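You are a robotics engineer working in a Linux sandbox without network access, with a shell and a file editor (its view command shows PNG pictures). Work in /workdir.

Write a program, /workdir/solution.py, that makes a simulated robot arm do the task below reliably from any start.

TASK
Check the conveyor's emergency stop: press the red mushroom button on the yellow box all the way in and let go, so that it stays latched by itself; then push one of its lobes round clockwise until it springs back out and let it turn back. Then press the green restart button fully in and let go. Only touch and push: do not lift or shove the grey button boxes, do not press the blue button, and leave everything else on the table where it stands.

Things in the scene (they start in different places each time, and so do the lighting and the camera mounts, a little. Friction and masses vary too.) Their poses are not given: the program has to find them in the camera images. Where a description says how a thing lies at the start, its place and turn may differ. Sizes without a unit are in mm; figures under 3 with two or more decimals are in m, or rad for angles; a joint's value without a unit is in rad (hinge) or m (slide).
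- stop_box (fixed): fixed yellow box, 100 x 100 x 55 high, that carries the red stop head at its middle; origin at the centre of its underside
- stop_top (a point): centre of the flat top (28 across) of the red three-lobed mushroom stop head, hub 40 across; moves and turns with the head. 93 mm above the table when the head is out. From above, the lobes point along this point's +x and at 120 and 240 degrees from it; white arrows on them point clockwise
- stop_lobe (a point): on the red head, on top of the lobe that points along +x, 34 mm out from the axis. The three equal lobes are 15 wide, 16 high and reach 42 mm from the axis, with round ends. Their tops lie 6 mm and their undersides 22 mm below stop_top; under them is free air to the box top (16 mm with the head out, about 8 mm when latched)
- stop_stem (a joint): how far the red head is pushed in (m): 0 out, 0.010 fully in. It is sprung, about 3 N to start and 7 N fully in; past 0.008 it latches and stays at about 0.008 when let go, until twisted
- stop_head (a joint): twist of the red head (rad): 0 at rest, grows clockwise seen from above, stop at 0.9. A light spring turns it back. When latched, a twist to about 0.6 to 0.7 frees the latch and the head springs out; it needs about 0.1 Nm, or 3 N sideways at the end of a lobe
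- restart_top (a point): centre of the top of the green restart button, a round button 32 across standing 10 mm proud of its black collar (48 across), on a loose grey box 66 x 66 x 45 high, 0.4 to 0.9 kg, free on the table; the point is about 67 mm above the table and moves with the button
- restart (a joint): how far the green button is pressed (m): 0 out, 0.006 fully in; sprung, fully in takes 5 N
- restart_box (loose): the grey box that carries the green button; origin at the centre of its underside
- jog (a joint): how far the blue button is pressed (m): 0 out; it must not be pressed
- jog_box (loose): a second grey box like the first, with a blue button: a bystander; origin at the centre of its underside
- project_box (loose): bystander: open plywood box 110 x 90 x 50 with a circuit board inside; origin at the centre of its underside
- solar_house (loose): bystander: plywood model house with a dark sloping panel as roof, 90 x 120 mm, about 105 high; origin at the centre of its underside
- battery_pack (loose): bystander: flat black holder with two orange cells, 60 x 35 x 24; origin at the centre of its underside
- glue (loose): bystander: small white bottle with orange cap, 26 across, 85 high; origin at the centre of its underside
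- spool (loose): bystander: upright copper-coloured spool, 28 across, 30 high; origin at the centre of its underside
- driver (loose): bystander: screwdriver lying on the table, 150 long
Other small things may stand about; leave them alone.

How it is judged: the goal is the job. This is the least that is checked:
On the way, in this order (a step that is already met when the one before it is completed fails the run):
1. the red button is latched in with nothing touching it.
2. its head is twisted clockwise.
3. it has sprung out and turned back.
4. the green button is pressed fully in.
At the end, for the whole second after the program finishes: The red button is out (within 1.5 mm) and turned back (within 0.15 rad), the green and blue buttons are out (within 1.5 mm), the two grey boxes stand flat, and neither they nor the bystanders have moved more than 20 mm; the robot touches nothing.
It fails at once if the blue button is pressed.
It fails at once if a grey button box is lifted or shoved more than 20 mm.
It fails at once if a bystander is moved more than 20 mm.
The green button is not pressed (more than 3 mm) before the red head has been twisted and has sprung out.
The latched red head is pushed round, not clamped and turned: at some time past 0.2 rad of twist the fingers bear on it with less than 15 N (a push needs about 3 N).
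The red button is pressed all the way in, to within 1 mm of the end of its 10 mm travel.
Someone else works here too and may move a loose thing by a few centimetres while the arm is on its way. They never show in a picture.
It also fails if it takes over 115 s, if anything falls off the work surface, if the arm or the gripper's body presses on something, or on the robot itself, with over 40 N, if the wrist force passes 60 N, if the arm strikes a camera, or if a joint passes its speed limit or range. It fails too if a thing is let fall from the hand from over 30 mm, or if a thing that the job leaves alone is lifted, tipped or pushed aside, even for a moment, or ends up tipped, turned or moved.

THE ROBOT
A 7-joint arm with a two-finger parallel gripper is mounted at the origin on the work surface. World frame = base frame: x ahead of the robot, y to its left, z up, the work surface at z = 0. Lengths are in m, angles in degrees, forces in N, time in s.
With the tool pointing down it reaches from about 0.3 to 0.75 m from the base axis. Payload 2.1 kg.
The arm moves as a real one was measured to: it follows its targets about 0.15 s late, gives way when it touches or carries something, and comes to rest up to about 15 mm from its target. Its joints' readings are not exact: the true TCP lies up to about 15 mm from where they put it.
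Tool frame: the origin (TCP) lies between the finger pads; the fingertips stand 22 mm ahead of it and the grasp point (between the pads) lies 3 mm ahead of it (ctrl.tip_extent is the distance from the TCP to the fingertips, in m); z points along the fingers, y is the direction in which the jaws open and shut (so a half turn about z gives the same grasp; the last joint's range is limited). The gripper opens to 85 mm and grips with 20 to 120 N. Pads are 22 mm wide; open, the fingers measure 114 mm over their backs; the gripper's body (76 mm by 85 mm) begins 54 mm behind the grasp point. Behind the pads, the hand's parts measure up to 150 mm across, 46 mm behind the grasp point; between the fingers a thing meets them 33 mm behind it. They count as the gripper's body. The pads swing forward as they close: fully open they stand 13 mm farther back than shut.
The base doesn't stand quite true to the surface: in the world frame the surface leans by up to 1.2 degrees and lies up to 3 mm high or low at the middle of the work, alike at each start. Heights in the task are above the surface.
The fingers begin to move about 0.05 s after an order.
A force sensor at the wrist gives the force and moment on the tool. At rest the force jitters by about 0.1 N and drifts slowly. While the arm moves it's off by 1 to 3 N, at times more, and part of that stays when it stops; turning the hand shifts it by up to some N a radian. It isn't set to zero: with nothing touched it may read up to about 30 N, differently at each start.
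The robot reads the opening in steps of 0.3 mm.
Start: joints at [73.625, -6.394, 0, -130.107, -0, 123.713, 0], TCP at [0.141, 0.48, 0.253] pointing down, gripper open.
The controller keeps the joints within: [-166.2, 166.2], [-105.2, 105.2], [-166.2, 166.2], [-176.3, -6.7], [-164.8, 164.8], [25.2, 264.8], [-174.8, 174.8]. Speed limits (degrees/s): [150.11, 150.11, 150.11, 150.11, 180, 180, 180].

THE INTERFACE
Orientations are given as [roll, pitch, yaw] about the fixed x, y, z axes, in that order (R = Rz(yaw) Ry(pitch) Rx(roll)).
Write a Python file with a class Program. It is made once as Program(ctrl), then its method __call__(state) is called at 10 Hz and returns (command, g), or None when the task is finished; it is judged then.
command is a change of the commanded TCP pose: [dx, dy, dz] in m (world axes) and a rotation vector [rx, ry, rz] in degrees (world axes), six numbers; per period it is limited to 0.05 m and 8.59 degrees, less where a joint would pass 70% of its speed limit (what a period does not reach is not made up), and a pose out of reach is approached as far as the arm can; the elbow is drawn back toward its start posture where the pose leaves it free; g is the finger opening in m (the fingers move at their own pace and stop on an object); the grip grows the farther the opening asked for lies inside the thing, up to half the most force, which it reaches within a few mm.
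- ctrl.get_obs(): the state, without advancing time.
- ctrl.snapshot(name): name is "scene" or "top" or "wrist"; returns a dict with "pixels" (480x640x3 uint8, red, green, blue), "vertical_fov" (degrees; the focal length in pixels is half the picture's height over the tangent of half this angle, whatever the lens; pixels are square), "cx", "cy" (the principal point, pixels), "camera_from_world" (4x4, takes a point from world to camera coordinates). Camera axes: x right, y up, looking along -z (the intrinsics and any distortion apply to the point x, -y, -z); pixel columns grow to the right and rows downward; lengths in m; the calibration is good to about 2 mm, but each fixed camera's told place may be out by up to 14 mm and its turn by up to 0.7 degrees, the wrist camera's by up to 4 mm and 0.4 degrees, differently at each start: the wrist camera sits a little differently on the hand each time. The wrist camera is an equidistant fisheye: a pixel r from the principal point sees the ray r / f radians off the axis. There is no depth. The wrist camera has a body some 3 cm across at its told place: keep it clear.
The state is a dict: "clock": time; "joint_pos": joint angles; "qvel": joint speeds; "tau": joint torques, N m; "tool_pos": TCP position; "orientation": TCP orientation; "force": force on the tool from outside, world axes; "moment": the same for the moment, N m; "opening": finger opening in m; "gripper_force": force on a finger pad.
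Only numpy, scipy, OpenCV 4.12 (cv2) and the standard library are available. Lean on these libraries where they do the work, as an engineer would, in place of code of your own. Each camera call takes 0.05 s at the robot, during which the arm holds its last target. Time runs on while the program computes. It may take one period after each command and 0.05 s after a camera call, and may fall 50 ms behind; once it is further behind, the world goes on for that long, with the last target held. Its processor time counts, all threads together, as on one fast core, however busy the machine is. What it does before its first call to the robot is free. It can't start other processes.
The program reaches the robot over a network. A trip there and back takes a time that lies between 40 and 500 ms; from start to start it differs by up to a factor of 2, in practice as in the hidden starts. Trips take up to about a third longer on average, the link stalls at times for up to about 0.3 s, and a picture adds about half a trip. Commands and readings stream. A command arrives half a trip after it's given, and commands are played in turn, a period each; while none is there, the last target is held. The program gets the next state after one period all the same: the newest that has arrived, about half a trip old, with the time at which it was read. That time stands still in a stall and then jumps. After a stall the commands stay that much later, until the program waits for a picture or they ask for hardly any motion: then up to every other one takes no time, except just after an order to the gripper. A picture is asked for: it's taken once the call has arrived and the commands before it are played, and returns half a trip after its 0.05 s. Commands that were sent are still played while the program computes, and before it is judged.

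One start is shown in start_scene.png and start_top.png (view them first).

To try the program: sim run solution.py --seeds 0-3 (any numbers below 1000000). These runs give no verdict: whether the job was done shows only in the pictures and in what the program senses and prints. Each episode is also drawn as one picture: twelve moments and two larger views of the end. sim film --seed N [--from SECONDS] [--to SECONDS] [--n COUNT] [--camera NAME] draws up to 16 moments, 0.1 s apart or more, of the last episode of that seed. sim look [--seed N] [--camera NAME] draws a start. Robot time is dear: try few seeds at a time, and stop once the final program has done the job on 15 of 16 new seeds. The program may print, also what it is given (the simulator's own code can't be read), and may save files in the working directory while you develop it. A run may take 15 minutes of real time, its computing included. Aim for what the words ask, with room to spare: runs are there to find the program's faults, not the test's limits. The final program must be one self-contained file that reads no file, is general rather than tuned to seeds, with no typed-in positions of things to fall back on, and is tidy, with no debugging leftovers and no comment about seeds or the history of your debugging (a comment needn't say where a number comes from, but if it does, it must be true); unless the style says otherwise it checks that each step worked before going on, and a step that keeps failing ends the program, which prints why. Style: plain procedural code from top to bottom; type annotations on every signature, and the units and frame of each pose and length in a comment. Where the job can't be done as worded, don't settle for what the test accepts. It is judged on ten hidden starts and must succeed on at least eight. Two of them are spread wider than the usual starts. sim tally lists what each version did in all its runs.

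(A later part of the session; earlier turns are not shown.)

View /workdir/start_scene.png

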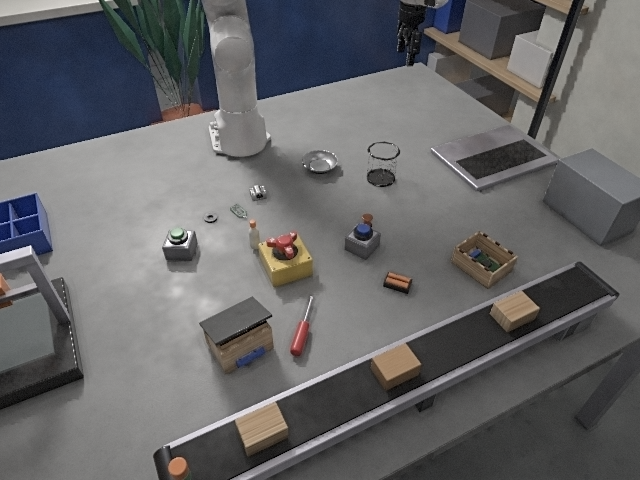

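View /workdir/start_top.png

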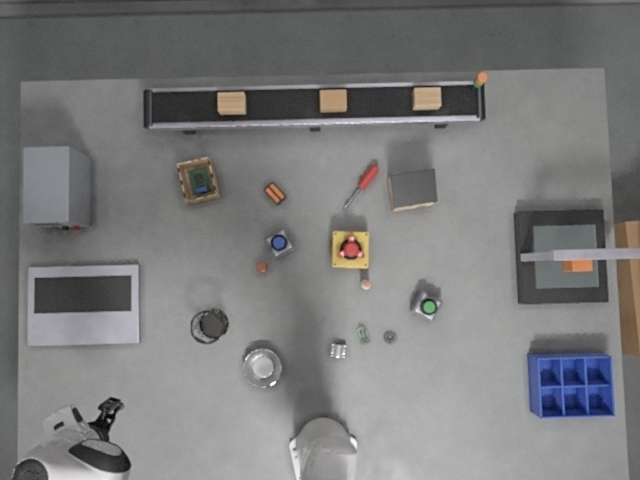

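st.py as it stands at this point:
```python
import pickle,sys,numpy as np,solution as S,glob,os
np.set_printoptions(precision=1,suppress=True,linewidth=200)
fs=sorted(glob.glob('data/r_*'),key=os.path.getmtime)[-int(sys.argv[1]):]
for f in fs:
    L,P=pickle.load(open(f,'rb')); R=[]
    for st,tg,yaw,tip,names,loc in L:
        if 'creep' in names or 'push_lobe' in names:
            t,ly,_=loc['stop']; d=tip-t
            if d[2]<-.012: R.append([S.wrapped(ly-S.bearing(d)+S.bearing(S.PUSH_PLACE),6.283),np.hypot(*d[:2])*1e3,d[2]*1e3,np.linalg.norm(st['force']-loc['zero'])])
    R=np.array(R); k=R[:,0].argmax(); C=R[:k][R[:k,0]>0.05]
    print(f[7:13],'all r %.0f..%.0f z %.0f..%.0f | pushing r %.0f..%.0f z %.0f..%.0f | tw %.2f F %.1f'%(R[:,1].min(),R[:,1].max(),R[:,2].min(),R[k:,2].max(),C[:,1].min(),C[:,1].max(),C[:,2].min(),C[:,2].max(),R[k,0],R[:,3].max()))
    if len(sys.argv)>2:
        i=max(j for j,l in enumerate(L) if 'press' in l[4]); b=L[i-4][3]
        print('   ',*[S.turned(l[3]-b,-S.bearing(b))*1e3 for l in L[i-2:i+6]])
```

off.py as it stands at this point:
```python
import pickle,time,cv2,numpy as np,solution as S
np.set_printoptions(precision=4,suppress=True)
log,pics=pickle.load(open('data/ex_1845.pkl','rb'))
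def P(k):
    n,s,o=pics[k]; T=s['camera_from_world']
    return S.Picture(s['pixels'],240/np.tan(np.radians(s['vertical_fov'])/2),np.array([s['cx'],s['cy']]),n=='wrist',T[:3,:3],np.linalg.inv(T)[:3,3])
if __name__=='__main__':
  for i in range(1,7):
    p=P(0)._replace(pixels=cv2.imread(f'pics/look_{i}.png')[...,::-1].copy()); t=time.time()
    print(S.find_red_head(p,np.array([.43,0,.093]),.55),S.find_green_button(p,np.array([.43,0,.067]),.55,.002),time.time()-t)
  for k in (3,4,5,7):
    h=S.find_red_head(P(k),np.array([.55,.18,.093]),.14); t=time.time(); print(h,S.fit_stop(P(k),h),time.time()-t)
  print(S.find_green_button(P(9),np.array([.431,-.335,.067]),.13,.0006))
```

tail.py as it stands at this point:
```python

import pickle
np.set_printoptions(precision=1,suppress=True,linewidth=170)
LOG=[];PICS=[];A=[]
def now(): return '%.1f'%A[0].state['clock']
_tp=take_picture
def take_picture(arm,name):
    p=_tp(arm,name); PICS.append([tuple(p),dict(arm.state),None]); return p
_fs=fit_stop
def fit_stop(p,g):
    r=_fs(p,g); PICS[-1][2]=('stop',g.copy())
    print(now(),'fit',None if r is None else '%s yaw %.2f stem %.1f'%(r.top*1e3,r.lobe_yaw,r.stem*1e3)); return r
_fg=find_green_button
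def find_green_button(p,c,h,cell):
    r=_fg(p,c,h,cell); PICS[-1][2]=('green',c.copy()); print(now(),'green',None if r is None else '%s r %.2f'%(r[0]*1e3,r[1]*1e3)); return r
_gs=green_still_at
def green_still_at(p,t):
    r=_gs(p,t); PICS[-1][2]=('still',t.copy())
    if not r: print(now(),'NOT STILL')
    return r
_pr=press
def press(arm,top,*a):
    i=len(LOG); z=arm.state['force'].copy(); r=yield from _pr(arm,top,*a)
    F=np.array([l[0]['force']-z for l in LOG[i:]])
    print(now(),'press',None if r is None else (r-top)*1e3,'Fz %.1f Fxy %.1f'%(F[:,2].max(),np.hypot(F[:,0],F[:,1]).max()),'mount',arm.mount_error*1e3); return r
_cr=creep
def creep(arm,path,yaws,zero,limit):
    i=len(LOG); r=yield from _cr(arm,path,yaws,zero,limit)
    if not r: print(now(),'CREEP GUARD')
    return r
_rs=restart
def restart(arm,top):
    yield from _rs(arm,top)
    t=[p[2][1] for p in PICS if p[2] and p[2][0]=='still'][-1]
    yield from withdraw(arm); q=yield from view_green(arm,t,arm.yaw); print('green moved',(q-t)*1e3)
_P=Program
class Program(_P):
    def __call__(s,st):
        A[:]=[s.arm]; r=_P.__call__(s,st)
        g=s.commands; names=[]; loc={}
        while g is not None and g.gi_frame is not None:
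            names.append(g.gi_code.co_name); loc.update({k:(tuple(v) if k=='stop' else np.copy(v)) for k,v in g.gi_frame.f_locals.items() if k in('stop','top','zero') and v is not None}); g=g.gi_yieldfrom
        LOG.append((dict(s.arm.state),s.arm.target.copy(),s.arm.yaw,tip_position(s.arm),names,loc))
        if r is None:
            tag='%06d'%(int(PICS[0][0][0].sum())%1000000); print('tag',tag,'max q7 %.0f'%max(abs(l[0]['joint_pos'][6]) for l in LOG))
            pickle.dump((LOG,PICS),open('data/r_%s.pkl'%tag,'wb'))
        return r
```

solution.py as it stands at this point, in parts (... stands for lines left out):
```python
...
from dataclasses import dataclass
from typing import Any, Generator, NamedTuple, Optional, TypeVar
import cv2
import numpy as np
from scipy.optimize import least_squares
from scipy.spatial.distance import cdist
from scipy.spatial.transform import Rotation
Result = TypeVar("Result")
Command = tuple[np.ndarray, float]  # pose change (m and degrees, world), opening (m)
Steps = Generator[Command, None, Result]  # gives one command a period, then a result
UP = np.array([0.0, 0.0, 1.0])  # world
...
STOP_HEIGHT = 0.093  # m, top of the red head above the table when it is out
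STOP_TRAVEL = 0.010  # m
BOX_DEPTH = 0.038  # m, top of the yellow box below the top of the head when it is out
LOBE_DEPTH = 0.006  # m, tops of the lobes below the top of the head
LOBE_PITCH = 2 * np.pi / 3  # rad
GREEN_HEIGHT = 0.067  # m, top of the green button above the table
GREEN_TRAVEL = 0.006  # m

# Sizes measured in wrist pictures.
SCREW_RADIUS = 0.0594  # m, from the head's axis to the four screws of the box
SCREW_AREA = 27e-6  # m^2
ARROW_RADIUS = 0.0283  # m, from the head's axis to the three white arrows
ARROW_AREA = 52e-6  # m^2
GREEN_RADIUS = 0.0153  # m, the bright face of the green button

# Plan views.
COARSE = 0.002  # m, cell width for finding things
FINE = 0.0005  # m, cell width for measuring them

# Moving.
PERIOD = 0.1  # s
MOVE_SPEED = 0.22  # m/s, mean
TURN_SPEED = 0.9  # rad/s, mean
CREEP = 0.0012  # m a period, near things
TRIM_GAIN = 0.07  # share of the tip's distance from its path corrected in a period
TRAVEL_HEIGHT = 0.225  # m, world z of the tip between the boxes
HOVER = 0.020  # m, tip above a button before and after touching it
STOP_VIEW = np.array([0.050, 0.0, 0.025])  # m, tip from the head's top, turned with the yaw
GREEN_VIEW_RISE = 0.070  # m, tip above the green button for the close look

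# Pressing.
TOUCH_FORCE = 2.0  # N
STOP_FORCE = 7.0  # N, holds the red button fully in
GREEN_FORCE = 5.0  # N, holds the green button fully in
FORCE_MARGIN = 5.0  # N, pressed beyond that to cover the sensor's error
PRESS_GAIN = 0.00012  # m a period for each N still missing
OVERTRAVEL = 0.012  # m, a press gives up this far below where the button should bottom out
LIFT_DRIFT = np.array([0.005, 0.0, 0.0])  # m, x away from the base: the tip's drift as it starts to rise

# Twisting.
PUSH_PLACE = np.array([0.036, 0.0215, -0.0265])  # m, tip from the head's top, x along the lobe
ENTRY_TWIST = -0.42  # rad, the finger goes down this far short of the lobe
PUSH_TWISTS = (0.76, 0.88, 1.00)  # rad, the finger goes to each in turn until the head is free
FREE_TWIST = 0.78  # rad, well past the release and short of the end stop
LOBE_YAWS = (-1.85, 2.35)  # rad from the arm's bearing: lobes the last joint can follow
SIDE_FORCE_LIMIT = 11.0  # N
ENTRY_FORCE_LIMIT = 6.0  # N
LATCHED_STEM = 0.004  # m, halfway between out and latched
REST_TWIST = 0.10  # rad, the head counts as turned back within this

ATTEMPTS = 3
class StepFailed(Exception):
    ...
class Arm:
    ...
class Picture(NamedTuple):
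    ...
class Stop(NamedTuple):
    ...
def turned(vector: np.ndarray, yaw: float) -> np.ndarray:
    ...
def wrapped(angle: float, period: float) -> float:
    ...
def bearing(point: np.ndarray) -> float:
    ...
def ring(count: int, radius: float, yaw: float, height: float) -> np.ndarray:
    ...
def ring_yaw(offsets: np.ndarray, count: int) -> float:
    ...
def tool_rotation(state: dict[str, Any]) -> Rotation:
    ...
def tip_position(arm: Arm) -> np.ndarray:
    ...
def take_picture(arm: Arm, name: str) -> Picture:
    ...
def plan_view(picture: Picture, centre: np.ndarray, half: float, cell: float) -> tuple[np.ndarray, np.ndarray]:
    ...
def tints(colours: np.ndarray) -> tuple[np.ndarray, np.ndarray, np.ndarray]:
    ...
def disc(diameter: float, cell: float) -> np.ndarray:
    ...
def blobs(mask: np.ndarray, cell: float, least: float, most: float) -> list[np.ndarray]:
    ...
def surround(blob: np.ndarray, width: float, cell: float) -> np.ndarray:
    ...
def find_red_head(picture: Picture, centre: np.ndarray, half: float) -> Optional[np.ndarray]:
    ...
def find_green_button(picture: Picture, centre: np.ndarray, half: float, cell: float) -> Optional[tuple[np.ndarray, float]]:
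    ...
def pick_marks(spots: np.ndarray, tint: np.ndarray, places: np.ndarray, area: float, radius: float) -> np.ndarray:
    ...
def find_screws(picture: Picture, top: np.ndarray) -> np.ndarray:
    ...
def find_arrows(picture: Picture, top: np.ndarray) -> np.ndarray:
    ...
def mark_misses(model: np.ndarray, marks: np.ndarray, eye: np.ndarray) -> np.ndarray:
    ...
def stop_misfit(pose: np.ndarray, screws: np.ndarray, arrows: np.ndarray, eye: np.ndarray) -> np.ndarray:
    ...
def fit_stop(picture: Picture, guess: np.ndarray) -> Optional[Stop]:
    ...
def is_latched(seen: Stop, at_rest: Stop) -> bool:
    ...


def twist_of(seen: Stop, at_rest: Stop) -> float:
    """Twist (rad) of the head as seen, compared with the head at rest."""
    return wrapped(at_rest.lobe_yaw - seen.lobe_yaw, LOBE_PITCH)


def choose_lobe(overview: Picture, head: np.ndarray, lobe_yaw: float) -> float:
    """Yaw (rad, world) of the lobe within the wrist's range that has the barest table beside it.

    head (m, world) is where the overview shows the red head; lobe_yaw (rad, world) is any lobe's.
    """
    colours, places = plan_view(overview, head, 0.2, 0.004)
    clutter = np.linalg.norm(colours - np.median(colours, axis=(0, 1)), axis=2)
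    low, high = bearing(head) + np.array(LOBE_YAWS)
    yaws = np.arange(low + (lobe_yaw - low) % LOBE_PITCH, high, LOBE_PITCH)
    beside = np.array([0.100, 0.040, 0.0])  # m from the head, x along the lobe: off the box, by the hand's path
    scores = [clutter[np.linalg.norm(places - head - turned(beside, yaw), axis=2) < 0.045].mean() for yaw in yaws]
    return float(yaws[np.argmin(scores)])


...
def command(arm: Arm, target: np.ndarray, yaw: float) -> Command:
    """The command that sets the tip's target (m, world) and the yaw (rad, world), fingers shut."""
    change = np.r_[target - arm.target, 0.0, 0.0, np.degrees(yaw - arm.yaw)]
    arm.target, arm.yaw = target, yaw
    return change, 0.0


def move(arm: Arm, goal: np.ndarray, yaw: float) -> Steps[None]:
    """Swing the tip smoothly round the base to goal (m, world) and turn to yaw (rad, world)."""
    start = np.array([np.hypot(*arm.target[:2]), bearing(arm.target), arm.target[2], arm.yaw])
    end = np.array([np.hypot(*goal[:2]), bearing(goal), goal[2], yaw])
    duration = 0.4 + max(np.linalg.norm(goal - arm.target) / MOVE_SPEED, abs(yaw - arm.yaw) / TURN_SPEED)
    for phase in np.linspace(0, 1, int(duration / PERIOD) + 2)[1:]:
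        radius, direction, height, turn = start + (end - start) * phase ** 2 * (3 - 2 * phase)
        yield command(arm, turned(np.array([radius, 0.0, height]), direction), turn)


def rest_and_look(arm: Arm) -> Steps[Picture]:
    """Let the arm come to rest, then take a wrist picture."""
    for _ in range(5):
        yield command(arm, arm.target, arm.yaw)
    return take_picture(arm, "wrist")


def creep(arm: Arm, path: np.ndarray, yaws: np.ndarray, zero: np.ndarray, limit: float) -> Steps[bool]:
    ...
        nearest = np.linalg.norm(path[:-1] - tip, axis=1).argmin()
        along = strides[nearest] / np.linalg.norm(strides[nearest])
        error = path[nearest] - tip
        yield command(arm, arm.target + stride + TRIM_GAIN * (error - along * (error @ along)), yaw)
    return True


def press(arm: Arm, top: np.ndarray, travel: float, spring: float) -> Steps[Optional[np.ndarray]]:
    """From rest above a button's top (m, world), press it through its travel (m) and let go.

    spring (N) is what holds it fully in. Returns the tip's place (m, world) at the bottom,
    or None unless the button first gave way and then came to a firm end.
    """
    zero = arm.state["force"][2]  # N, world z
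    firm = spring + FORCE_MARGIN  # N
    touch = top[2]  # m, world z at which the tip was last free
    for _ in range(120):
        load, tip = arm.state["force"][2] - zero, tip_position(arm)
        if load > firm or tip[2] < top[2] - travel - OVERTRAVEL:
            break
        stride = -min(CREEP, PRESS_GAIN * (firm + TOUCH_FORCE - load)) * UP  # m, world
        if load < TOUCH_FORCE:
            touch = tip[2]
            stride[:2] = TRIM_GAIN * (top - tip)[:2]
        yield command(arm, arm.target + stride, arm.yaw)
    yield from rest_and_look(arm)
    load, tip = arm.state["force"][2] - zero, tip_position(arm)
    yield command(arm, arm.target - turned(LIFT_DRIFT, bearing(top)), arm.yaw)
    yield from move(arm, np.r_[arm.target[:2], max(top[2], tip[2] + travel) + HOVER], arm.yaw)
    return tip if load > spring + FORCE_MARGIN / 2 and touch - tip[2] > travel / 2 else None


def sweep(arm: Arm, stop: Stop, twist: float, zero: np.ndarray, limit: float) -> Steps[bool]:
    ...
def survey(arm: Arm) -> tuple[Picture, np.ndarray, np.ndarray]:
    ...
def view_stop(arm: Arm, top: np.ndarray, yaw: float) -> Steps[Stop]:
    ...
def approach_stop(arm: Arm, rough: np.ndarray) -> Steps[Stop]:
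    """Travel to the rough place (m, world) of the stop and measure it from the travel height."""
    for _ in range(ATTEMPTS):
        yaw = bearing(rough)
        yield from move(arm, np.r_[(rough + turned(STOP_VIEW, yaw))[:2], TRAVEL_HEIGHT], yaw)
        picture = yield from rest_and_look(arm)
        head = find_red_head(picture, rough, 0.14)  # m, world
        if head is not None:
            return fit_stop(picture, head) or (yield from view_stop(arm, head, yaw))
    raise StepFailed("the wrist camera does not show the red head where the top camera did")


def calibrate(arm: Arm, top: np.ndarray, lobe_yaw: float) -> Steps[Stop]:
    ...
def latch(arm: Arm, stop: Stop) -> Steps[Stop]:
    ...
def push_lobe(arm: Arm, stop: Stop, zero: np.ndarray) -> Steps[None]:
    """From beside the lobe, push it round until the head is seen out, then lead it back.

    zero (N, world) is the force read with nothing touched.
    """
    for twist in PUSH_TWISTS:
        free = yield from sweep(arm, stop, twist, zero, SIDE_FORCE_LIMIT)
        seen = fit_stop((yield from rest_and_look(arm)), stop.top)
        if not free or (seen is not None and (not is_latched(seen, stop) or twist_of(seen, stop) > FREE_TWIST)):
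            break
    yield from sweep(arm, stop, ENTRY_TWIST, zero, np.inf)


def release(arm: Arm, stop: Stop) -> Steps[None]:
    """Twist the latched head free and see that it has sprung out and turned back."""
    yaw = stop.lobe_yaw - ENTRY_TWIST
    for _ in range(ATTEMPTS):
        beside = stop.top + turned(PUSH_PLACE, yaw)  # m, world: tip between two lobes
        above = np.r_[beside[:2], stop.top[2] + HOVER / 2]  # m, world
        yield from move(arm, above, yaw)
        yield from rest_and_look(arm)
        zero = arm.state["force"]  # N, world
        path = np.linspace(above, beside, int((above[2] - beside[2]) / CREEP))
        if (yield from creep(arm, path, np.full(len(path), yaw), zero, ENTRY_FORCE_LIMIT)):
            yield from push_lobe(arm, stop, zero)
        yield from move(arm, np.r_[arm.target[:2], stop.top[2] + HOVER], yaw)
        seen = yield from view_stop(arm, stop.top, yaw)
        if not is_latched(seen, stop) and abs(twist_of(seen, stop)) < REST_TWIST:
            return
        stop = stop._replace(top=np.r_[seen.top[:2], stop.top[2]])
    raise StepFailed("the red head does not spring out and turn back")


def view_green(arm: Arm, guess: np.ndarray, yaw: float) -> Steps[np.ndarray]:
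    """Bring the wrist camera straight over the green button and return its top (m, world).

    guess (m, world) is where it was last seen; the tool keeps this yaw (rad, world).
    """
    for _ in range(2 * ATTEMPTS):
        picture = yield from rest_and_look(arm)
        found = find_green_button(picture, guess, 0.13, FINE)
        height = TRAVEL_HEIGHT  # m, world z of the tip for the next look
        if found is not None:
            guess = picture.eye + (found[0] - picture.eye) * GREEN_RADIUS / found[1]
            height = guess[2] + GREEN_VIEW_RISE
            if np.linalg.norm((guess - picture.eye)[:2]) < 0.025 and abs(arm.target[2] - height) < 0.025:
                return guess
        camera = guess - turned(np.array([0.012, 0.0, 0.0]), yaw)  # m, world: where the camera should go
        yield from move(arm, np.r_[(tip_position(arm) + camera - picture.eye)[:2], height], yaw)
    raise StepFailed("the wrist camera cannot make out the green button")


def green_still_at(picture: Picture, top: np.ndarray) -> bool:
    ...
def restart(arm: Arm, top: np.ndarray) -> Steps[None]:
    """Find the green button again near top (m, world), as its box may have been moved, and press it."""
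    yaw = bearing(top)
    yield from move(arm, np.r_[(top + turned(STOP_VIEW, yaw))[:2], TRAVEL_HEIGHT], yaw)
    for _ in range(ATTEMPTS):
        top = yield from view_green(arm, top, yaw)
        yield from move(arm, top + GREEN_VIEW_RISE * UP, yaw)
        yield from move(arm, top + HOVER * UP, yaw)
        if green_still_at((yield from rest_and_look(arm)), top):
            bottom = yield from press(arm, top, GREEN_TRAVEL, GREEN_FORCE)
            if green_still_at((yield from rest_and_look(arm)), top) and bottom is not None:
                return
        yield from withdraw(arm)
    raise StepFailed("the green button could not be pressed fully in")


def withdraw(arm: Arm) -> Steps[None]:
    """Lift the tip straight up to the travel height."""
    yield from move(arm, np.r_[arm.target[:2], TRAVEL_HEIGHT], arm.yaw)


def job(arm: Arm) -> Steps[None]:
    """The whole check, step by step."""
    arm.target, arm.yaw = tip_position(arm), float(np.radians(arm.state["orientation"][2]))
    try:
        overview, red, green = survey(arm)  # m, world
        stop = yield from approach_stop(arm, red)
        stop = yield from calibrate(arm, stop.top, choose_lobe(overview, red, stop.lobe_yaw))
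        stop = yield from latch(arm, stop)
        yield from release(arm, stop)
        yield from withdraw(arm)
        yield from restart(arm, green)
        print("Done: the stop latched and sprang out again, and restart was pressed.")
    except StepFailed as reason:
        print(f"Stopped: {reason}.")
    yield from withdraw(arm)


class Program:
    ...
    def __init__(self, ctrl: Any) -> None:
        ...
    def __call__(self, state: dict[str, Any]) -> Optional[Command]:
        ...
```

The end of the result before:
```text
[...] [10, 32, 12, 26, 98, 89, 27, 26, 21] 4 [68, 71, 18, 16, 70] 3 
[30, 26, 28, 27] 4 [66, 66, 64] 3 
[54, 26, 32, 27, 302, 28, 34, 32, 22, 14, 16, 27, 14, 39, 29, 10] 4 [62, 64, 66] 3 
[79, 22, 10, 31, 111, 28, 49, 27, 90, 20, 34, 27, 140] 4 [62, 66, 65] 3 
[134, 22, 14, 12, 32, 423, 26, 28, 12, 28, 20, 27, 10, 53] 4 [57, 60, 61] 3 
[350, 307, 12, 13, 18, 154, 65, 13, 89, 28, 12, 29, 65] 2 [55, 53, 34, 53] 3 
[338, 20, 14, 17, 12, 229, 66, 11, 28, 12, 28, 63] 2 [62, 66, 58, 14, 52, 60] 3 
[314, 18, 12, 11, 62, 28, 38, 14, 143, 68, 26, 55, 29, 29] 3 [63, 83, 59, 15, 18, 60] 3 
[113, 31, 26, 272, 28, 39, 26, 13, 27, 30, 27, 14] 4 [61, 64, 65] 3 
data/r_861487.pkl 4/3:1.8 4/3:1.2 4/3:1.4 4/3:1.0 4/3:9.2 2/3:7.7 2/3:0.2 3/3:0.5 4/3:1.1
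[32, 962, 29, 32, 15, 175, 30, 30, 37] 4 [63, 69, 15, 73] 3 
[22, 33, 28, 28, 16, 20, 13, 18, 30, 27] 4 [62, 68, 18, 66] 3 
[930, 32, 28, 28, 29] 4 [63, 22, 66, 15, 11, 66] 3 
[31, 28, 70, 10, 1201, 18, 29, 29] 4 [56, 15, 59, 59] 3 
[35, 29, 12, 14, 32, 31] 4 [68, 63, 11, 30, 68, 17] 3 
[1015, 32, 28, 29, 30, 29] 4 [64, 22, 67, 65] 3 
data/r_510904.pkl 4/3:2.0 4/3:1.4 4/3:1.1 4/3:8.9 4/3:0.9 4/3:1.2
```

```bash
cd /workdir; python3 - <<'E'
s=open('solution.py').read()
def rep(a,b):
    global s
    assert s.count(a)==1,a
    s=s.replace(a,b)
rep("ARROW_AREA = 52e-6","ARROW_AREA = 62e-6")
rep("LIFT_DRIFT = np.array([0.005, 0.0, 0.0])  # m, x away from the base: the tip's drift as it starts to rise\n",
"WRIST_SLACK = 0.030  # rad, how far the wrist's target must reverse before the joint follows\nWRIST_TO_TCP = np.array([0.09, 0.0, -0.26])  # m, roughly, with x away from the base and z up\n")
rep('''    yield command(arm, arm.target - turned(LIFT_DRIFT, bearing(top)), arm.yaw)
    yield from move(arm, np.r_[arm.target[:2], max(top[2], tip[2] + travel) + HOVER], arm.yaw)
''','''    yield from let_go(arm, max(top[2], tip[2] + travel) + HOVER)
''')
rep("def press(",'''def let_go(arm: Arm, height: float) -> Steps[None]:
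    """Rise off a button to this height (m, world z) with the wrist's slack taken up, so as not to drag it."""
    tilt = turned(np.array([0.0, WRIST_SLACK, 0.0]), bearing(arm.target))  # rad, rotation vector, world
    take_up = np.r_[np.cross(tilt, turned(WRIST_TO_TCP, bearing(arm.target))), np.degrees(tilt)]
    yield take_up, SHUT
    yield from rise(arm, height)
    yield -take_up, SHUT


def press(''')
rep("def rest_and_look",'''def rise(arm: Arm, height: float) -> Steps[None]:
    """Lift the tip straight up to this height (m, world z)."""
    yield from move(arm, np.r_[arm.target[:2], height], arm.yaw)


def rest_and_look''')
i=s.index("def withdraw"); j=s.index("def job"); s=s[:i]+s[j:]
s=s.replace("withdraw(arm)","rise(arm, TRAVEL_HEIGHT)")
rep("move(arm, np.r_[arm.target[:2], stop.top[2] + HOVER], yaw)","rise(arm, stop.top[2] + HOVER)")
rep("return change, 0.0","return change, SHUT")
rep("PERIOD = 0.1  # s\n","PERIOD = 0.1  # s\nSHUT = 0.0  # m, finger opening\n")
rep("CREEP = 0.0012  # m a period, near things","CREEP = 0.0007  # m a period, among the lobes")
rep("PRESS_GAIN =","PRESS_STRIDE = 0.0012  # m a period at most\nPRESS_GAIN =")
rep("-min(CREEP, PRESS_GAIN","-min(PRESS_STRIDE, PRESS_GAIN")
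rep("(0.76, 0.88, 1.00)","(0.76, 0.88, 1.00, 1.12)")
rep("(-1.85, 2.35)","(-1.75, 2.35)")
rep("sweep(arm, stop, ENTRY_TWIST, zero, np.inf)","sweep(arm, stop, EXIT_TWIST, zero, np.inf)")
rep("PUSH_TWISTS =","EXIT_TWIST = -0.30  # rad, and comes up this far short of it\nPUSH_TWISTS =")
open('solution.py','w').write(s)
E
sed -i 's/withdraw(arm)/rise(arm,TRAVEL_HEIGHT)/' tail.py; cat solution.py tail.py > dev.py; sim run dev.py --seeds 4-7; python3 st.py 4 x
```

```text
seed 4: ran (67.15 s, 0.12 s of it while the program computed)
  peaks (forces smoothed over 0.04 s; joint_speed as a share of its limit): {'wrist_N': 17.64, 'joint_speed': 0.3}
  printed:
    0.4 green [521.8 312.4  67. ] r 15.35
    5.3 fit [669.7  78.2  99.3] yaw -0.38 stem 1.8
    8.5 fit [668.9  82.8  99.4] yaw -0.38 stem 1.3
    11.9 fit [668.7  81.3  98.6] yaw -0.38 stem 1.5
    19.9 press [-3.  -0.  -7.9] Fz 17.7 Fxy 3.5 mount [-0.6 -0.9  0. ]
    21.7 fit [668.   82.2  98.2] yaw -0.38 stem 9.2
    36.7 fit [668.1  82.9  97.2] yaw -1.00 stem 0.0
    45.5 fit [668.2  82.1  97.9] yaw -0.38 stem 1.2
    49.3 green [539.3 301.3  67. ] r 15.64
    51.4 green [536.  302.4  73.5] r 14.98
    59.3 press [-1.  -0.7 -1.5] Fz 15.2 Fxy 3.5 mount [-0.6 -0.9  0. ]
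    62.6 green [537.4 302.2  69. ] r 15.78
    64.7 green [536.  302.2  78. ] r 14.64
    green moved [ 0.1 -0.1 -0.6]
    Done: the stop latched and sprang out again, and restart was pressed.
    tag 861487 max q7 79
seed 5: ran (68.95 s, 0.08 s of it while the program computed)
  peaks (forces smoothed over 0.04 s; joint_speed as a share of its limit): {'wrist_N': 18.42, 'joint_speed': 0.3}
  printed:
    0.5 green [642.7  25.8  67. ] r 15.18
    6.5 fit [ 562.2 -331.8   97.5] yaw -0.02 stem 1.9
    8.6 fit [ 563.2 -329.4   97.2] yaw -0.02 stem 1.5
    12.0 fit [ 565.1 -328.7   95.6] yaw -0.02 stem 0.9
    20.2 press [-2.7  2.  -8.1] Fz 18.5 Fxy 4.2 mount [1.4 0.4 0. ]
    22.2 fit [ 564.9 -330.    95.3] yaw -0.02 stem 9.0
    37.2 fit [ 565.4 -329.2   95.8] yaw -0.67 stem 0.3
    46.1 fit [ 564.8 -330.3   95.2] yaw -0.02 stem 1.0
    50.7 green [648.5  11.4  67. ] r 15.57
    52.8 green [646.6  13.8  72.1] r 15.02
    60.9 press [-1.5 -0.2 -0.2] Fz 15.3 Fxy 3.6 mount [1.4 0.4 0. ]
    64.3 green [648.2  12.5  68.1] r 15.76
    66.4 green [646.7  13.7  76.6] r 14.79
    green moved [ 0.2 -0.   1.3]
    Done: the stop latched and sprang out again, and restart was pressed.
    tag 942714 max q7 129
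seed 6: ran (65.16 s, 0.06 s of it while the program computed)
  peaks (forces smoothed over 0.04 s; joint_speed as a share of its limit): {'wrist_N': 17.87, 'joint_speed': 0.31}
  printed:
    0.3 green [623.7 -97.   67. ] r 15.61
    6.0 fit [ 513.  -288.3  101. ] yaw -0.14 stem 2.1
    7.8 fit [ 514.3 -284.9  100.4] yaw -0.13 stem 0.9
    11.0 fit [ 512.9 -286.5   99.2] yaw -0.14 stem 0.7
    19.1 press [ -1.4   1.  -12.7] Fz 17.7 Fxy 4.1 mount [-1.5  0.4  0. ]
    20.8 fit [ 512.9 -284.7   99.4] yaw -0.14 stem 8.9
    35.5 fit [ 513.7 -284.    99.2] yaw -0.72 stem -0.4
    44.1 fit [ 513.  -284.9   99.2] yaw -0.14 stem 0.9
    48.2 green [ 628.5 -106.5   67. ] r 15.75
    50.1 green [ 626.7 -103.3   75.6] r 15.15
    58.1 press [-1.   0.1 -6.3] Fz 14.2 Fxy 3.4 mount [-1.5  0.4  0. ]
    60.9 green [ 627.6 -104.6   73.4] r 15.67
    62.8 green [ 626.3 -103.2   80.2] r 14.83
    green moved [-0.2  0.   0.1]
    Done: the stop latched and sprang out again, and restart was pressed.
    tag 597567 max q7 137
seed 7: ran (66.43 s, 0.11 s of it while the program computed)
  peaks (forces smoothed over 0.04 s; joint_speed as a share of its limit): {'wrist_N': 16.49, 'joint_speed': 0.43}
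  printed:
    0.3 green [389.8 259.5  67. ] r 15.22
    6.0 fit [ 625.3 -291.7  101.4] yaw -0.20 stem 2.0
    8.7 fit [ 627.8 -286.6  101.2] yaw -0.20 stem 1.2
    12.0 fit [ 626.  -284.2  100.6] yaw -0.19 stem 0.7
    20.0 press [ -5.1   2.1 -11.9] Fz 16.2 Fxy 3.6 mount [-1.4 -1.6  0. ]
    21.7 fit [ 625.6 -286.1  100.8] yaw -0.19 stem 8.6
    36.3 fit [ 626.7 -284.   101.3] yaw 1.00 stem 0.9
    44.9 fit [ 625.7 -285.9  100.8] yaw -0.19 stem 0.9
    49.8 green [401.  256.7  67. ] r 15.50
    51.6 green [398.  257.9  71. ] r 15.12
    59.2 press [-0.9 -0.6 -3.7] Fz 14.4 Fxy 3.6 mount [-1.4 -1.6  0. ]
    62.2 green [399.5 258.1  68.4] r 15.80
    64.1 green [397.9 257.6  77.7] r 14.63
    green moved [ 0.2 -0.2 -0.3]
    Done: the stop latched and sprang out again, and restart was pressed.
    tag 755382 max q7 157
seed 4 drawn, picture: /workdir/pics/film_11_4.png
seed 5 drawn, picture: /workdir/pics/film_11_5.png
seed 6 drawn, picture: /workdir/pics/film_11_6.png
seed 7 drawn, picture: /workdir/pics/film_11_7.png
4 run
597567 all r 39..46 z -31..-22 | pushing r 41..43 z -28..-26 | tw 0.64 F 4.3
    [-0.2 -0.  -0.2] [-0.2  0.  -0.1] [-0.   0.   0.3] [0.2 0.  2. ] [ 0.2 -0.1  6.6] [ 1.7  0.  14.2] [ 2.5  0.1 19.5] [ 4.   0.1 22.8]
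755382 all r 38..43 z -30..-26 | pushing r 42..43 z -27..-26 | tw 0.91 F 4.7
    [-0.2  0.  -0.2] [-0.2  0.  -0.1] [0.  0.  0.3] [0.1 0.  1.7] [ 0.  -0.1  6.6] [ 1.  -0.2 12. ] [ 2.3 -0.5 18.6] [ 4.6 -0.5 22.3]
861487 all r 39..47 z -28..-25 | pushing r 43..47 z -28..-27 | tw 0.71 F 4.6
    [-0.1  0.  -0.1] [-0.2  0.  -0.2] [-0.2  0.  -0.1] [-0.1  0.   0.2] [0.2 0.  1.2] [0.2 0.  5.4] [ 1.2  0.1 11.3] [ 2.2  0.2 18.7]
942714 all r 38..47 z -32..-22 | pushing r 42..44 z -29..-26 | tw 0.68 F 4.2
    [ 0. -0. -0.] [-0.2 -0.  -0.2] [-0.2 -0.  -0.2] [-0.1  0.  -0. ] [0.1 0.  0.4] [0.4 0.  2.1] [0.8 0.  7.8] [ 2.1  0.2 14.5]
```

```bash
cd /workdir; python3 - <<'E'
s=open('solution.py').read()
def rep(a,b):
    global s
    assert s.count(a)==1,a
    s=s.replace(a,b)
rep("PRESS_STRIDE = 0.0012  # m a period at most\n","")
rep("PRESS_STRIDE","CREEP")
rep("m a period, among the lobes","m a period, close to things")
rep("range(120)","range(150)")
rep("(0.76, 0.88, 1.00, 1.12)","(0.72, 0.84, 0.96, 1.08)")
rep("FREE_TWIST = 0.78  # rad, well past the release and short of the end stop\n","FREE_TWIST = 0.70  # rad, enough once the head is seen out\nMOST_TWIST = 0.82  # rad, enough in any case: the end stop is near\n")
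rep("(not is_latched(seen, stop) or twist_of(seen, stop) > FREE_TWIST)","is_twisted_enough(seen, stop)")
rep("def choose_lobe",'''def is_twisted_enough(seen: Stop, at_rest: Stop) -> bool:
    """Whether the head as seen has been pushed far enough round from the head at rest."""
    return twist_of(seen, at_rest) > (MOST_TWIST if is_latched(seen, at_rest) else FREE_TWIST)


def choose_lobe''')
rep("np.array([np.hypot(*goal[:2]), bearing(goal)","np.array([min(np.hypot(*goal[:2]), REACH), bearing(goal)")
rep("MOVE_SPEED =","REACH = 0.77  # m from the base axis, beyond which no move is aimed\nMOVE_SPEED =")
rep("HOVER =","TRAVEL_YAW = -1.2  # rad from the arm's bearing: puts the camera about as far out as the tip\nHOVER =")
rep("def rest_and_look",'''def travel_to(arm: Arm, point: np.ndarray) -> Steps[None]:
    """Move at the travel height to where the wrist camera has this point (m, world) in view."""
    yaw = bearing(point) + TRAVEL_YAW  # rad, world
    yield from move(arm, np.r_[(point + turned(VIEW, yaw))[:2], TRAVEL_HEIGHT], yaw)


def rest_and_look''')
rep('''        yaw = bearing(rough)
        yield from move(arm, np.r_[(rough + turned(STOP_VIEW, yaw))[:2], TRAVEL_HEIGHT], yaw)
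''','''        yield from travel_to(arm, rough)
''')
rep("view_stop(arm, head, yaw))","view_stop(arm, head, arm.yaw))")
rep('''    yaw = bearing(top)
    yield from move(arm, np.r_[(top + turned(STOP_VIEW, yaw))[:2], TRAVEL_HEIGHT], yaw)
''','''    yield from travel_to(arm, top)
''')
rep('''view_green(arm, top, yaw)
        yield from move(arm, top + GREEN_VIEW_RISE * UP, yaw)
        yield from move(arm, top + HOVER * UP, yaw)''','''view_green(arm, top)
        yield from move(arm, top + GREEN_VIEW_RISE * UP, arm.yaw)
        yield from move(arm, top + HOVER * UP, arm.yaw)''')
rep("guess: np.ndarray, yaw: float) -> Steps[np.ndarray]","guess: np.ndarray) -> Steps[np.ndarray]")
rep("where it was last seen; the tool keeps this yaw (rad, world).","where it was last seen. Its apparent size tells how far off it is.")
rep("0.0]), yaw)  # m, world: where the camera","0.0]), arm.yaw)  # m, world: where the camera")
rep("picture.eye)[:2], height], yaw)","picture.eye)[:2], height], arm.yaw)")
rep("# m, tip from the head's top, turned with the yaw","# m, tip from the thing looked at, x along the tool's x, z up")
s=s.replace("STOP_VIEW","VIEW")
open('solution.py','w').write(s)
E
sed -i 's/view_green(arm,t,arm.yaw)/view_green(arm,t)/' tail.py
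mkdir -p tops; for s in $(seq 100 139); do f=$(sim look --seed $s --camera top | sed 's/picture: //'); cp $f tops/$s.png; done
cat > tt.py <<'E'
import glob,cv2,numpy as np,solution as S
from off import P
np.set_printoptions(precision=3,suppress=True)
ims=[]
for f in sorted(glob.glob('tops/*')):
    p=P(0)._replace(pixels=cv2.imread(f)[...,::-1].copy())
    r=S.find_red_head(p,np.array([.43,0,.093]),.55); g=S.find_green_button(p,np.array([.43,0,.067]),.55,.002)
    im=p.pixels[...,::-1].copy(); o=[f]
    for q,ch in((r,0),(g and g[0],2)):
        if q is None: o.append('NONE'); continue
        c=p.rotation@(q-p.eye)*[1,-1,-1]; cv2.circle(im,tuple((p.principal+p.focal*c[:2]/c[2]).astype(int)),26,(255,0,255),2)
        t=S.tints(S.plan_view(p,q,.008,.002)[0])[ch]; o.append('r %.2f tint %.2f'%(np.hypot(*q[:2]),np.median(t)))
    if r is not None:
        t=S.tints(S.plan_view(p,r,.08,.002)[0]); b=max(S.blobs(t[0]>.25,.002,0,1),key=np.sum); o.append('A %d y %.2f %.2f'%(b.sum()*4,np.mean(t[1][S.surround(b,.025,.002)]>.15),np.percentile(t[1],90)))
    print(*o,g and round(g[1]*1e3,1)); ims.append(cv2.resize(im[120:400,130:530],(250,175),interpolation=cv2.INTER_AREA))
cv2.imwrite('m.png',np.vstack([np.hstack(ims[k:k+8]) for k in range(0,40,8)]))
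E
python3 tt.py
```

View /workdir/m.png

```text
tops/100.png r 0.57 tint 0.47 r 0.46 tint 0.27 A 1484 y 0.72 0.30 16.1
tops/101.png r 0.53 tint 0.53 r 0.60 tint 0.30 A 1892 y 0.73 0.28 15.9
tops/102.png r 0.57 tint 0.48 r 0.55 tint 0.25 A 1520 y 0.75 0.32 15.3
tops/103.png r 0.56 tint 0.55 r 0.52 tint 0.31 A 1804 y 0.75 0.30 15.4
tops/104.png r 0.55 tint 0.54 r 0.67 tint 0.25 A 1840 y 0.81 0.32 15.4
tops/105.png r 0.60 tint 0.57 r 0.60 tint 0.28 A 1972 y 0.76 0.30 15.7
tops/106.png r 0.59 tint 0.50 r 0.55 tint 0.28 A 1708 y 0.73 0.28 15.2
tops/107.png r 0.43 tint 0.53 r 0.52 tint 0.30 A 1684 y 0.80 0.29 15.5
tops/108.png r 0.58 tint 0.56 r 0.67 tint 0.29 A 1936 y 0.77 0.31 15.7
tops/109.png r 0.42 tint 0.53 r 0.62 tint 0.26 A 1808 y 0.77 0.30 15.3
tops/110.png r 0.60 tint 0.55 r 0.57 tint 0.28 A 1992 y 0.74 0.28 15.2
tops/111.png r 0.54 tint 0.53 r 0.54 tint 0.28 A 1816 y 0.74 0.25 15.1
tops/112.png r 0.44 tint 0.57 r 0.52 tint 0.32 A 1868 y 0.80 0.29 15.4
tops/113.png r 0.48 tint 0.54 r 0.48 tint 0.25 A 1764 y 0.72 0.26 15.2
tops/114.png r 0.57 tint 0.53 r 0.48 tint 0.29 A 1692 y 0.81 0.36 15.5
tops/115.png r 0.50 tint 0.50 r 0.59 tint 0.32 A 1596 y 0.69 0.27 15.7
tops/116.png r 0.55 tint 0.40 r 0.56 tint 0.22 A 1388 y 0.48 0.21 13.1
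tops/117.png r 0.51 tint 0.53 r 0.41 tint 0.31 A 1804 y 0.79 0.30 15.4
tops/118.png r 0.45 tint 0.58 r 0.66 tint 0.32 A 1892 y 0.73 0.24 15.8
tops/119.png r 0.50 tint 0.57 r 0.63 tint 0.29 A 1892 y 0.80 0.32 15.7
tops/120.png r 0.65 tint 0.56 r 0.59 tint 0.29 A 1900 y 0.73 0.26 15.4
tops/121.png r 0.51 tint 0.52 r 0.57 tint 0.31 A 1672 y 0.79 0.32 15.6
tops/122.png r 0.66 tint 0.47 r 0.51 tint 0.24 A 1716 y 0.62 0.23 15.6
tops/123.png r 0.42 tint 0.62 r 0.44 tint 0.27 A 1920 y 0.76 0.27 15.2
tops/124.png r 0.68 tint 0.55 r 0.46 tint 0.29 A 1776 y 0.76 0.36 15.0
tops/125.png r 0.52 tint 0.50 r 0.56 tint 0.25 A 1572 y 0.71 0.31 15.9
tops/126.png r 0.53 tint 0.55 r 0.60 tint 0.26 A 1952 y 0.72 0.22 15.2
tops/127.png r 0.51 tint 0.52 r 0.47 tint 0.28 A 1820 y 0.66 0.23 15.4
tops/128.png r 0.57 tint 0.54 r 0.50 tint 0.31 A 1804 y 0.70 0.25 15.2
tops/129.png r 0.64 tint 0.56 r 0.54 tint 0.30 A 1824 y 0.72 0.26 15.5
tops/130.png r 0.41 tint 0.53 r 0.50 tint 0.27 A 1648 y 0.83 0.34 15.1
tops/131.png r 0.63 tint 0.53 r 0.56 tint 0.30 A 1764 y 0.71 0.31 15.3
tops/132.png r 0.61 tint 0.52 r 0.42 tint 0.29 A 1764 y 0.75 0.33 15.3
tops/133.png r 0.56 tint 0.50 r 0.64 tint 0.26 A 1664 y 0.67 0.25 15.8
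tops/134.png r 0.46 tint 0.55 r 0.63 tint 0.31 A 1796 y 0.77 0.26 15.6
tops/135.png r 0.62 tint 0.54 r 0.68 tint 0.29 A 1788 y 0.72 0.30 15.2
tops/136.png r 0.52 tint 0.55 r 0.61 tint 0.26 A 1880 y 0.75 0.27 15.9
tops/137.png r 0.58 tint 0.49 r 0.49 tint 0.29 A 1680 y 0.78 0.30 15.4
tops/138.png r 0.50 tint 0.51 r 0.63 tint 0.24 A 1664 y 0.58 0.21 15.5
tops/139.png r 0.43 tint 0.52 r 0.60 tint 0.30 A 1656 y 0.76 0.26 15.5
```

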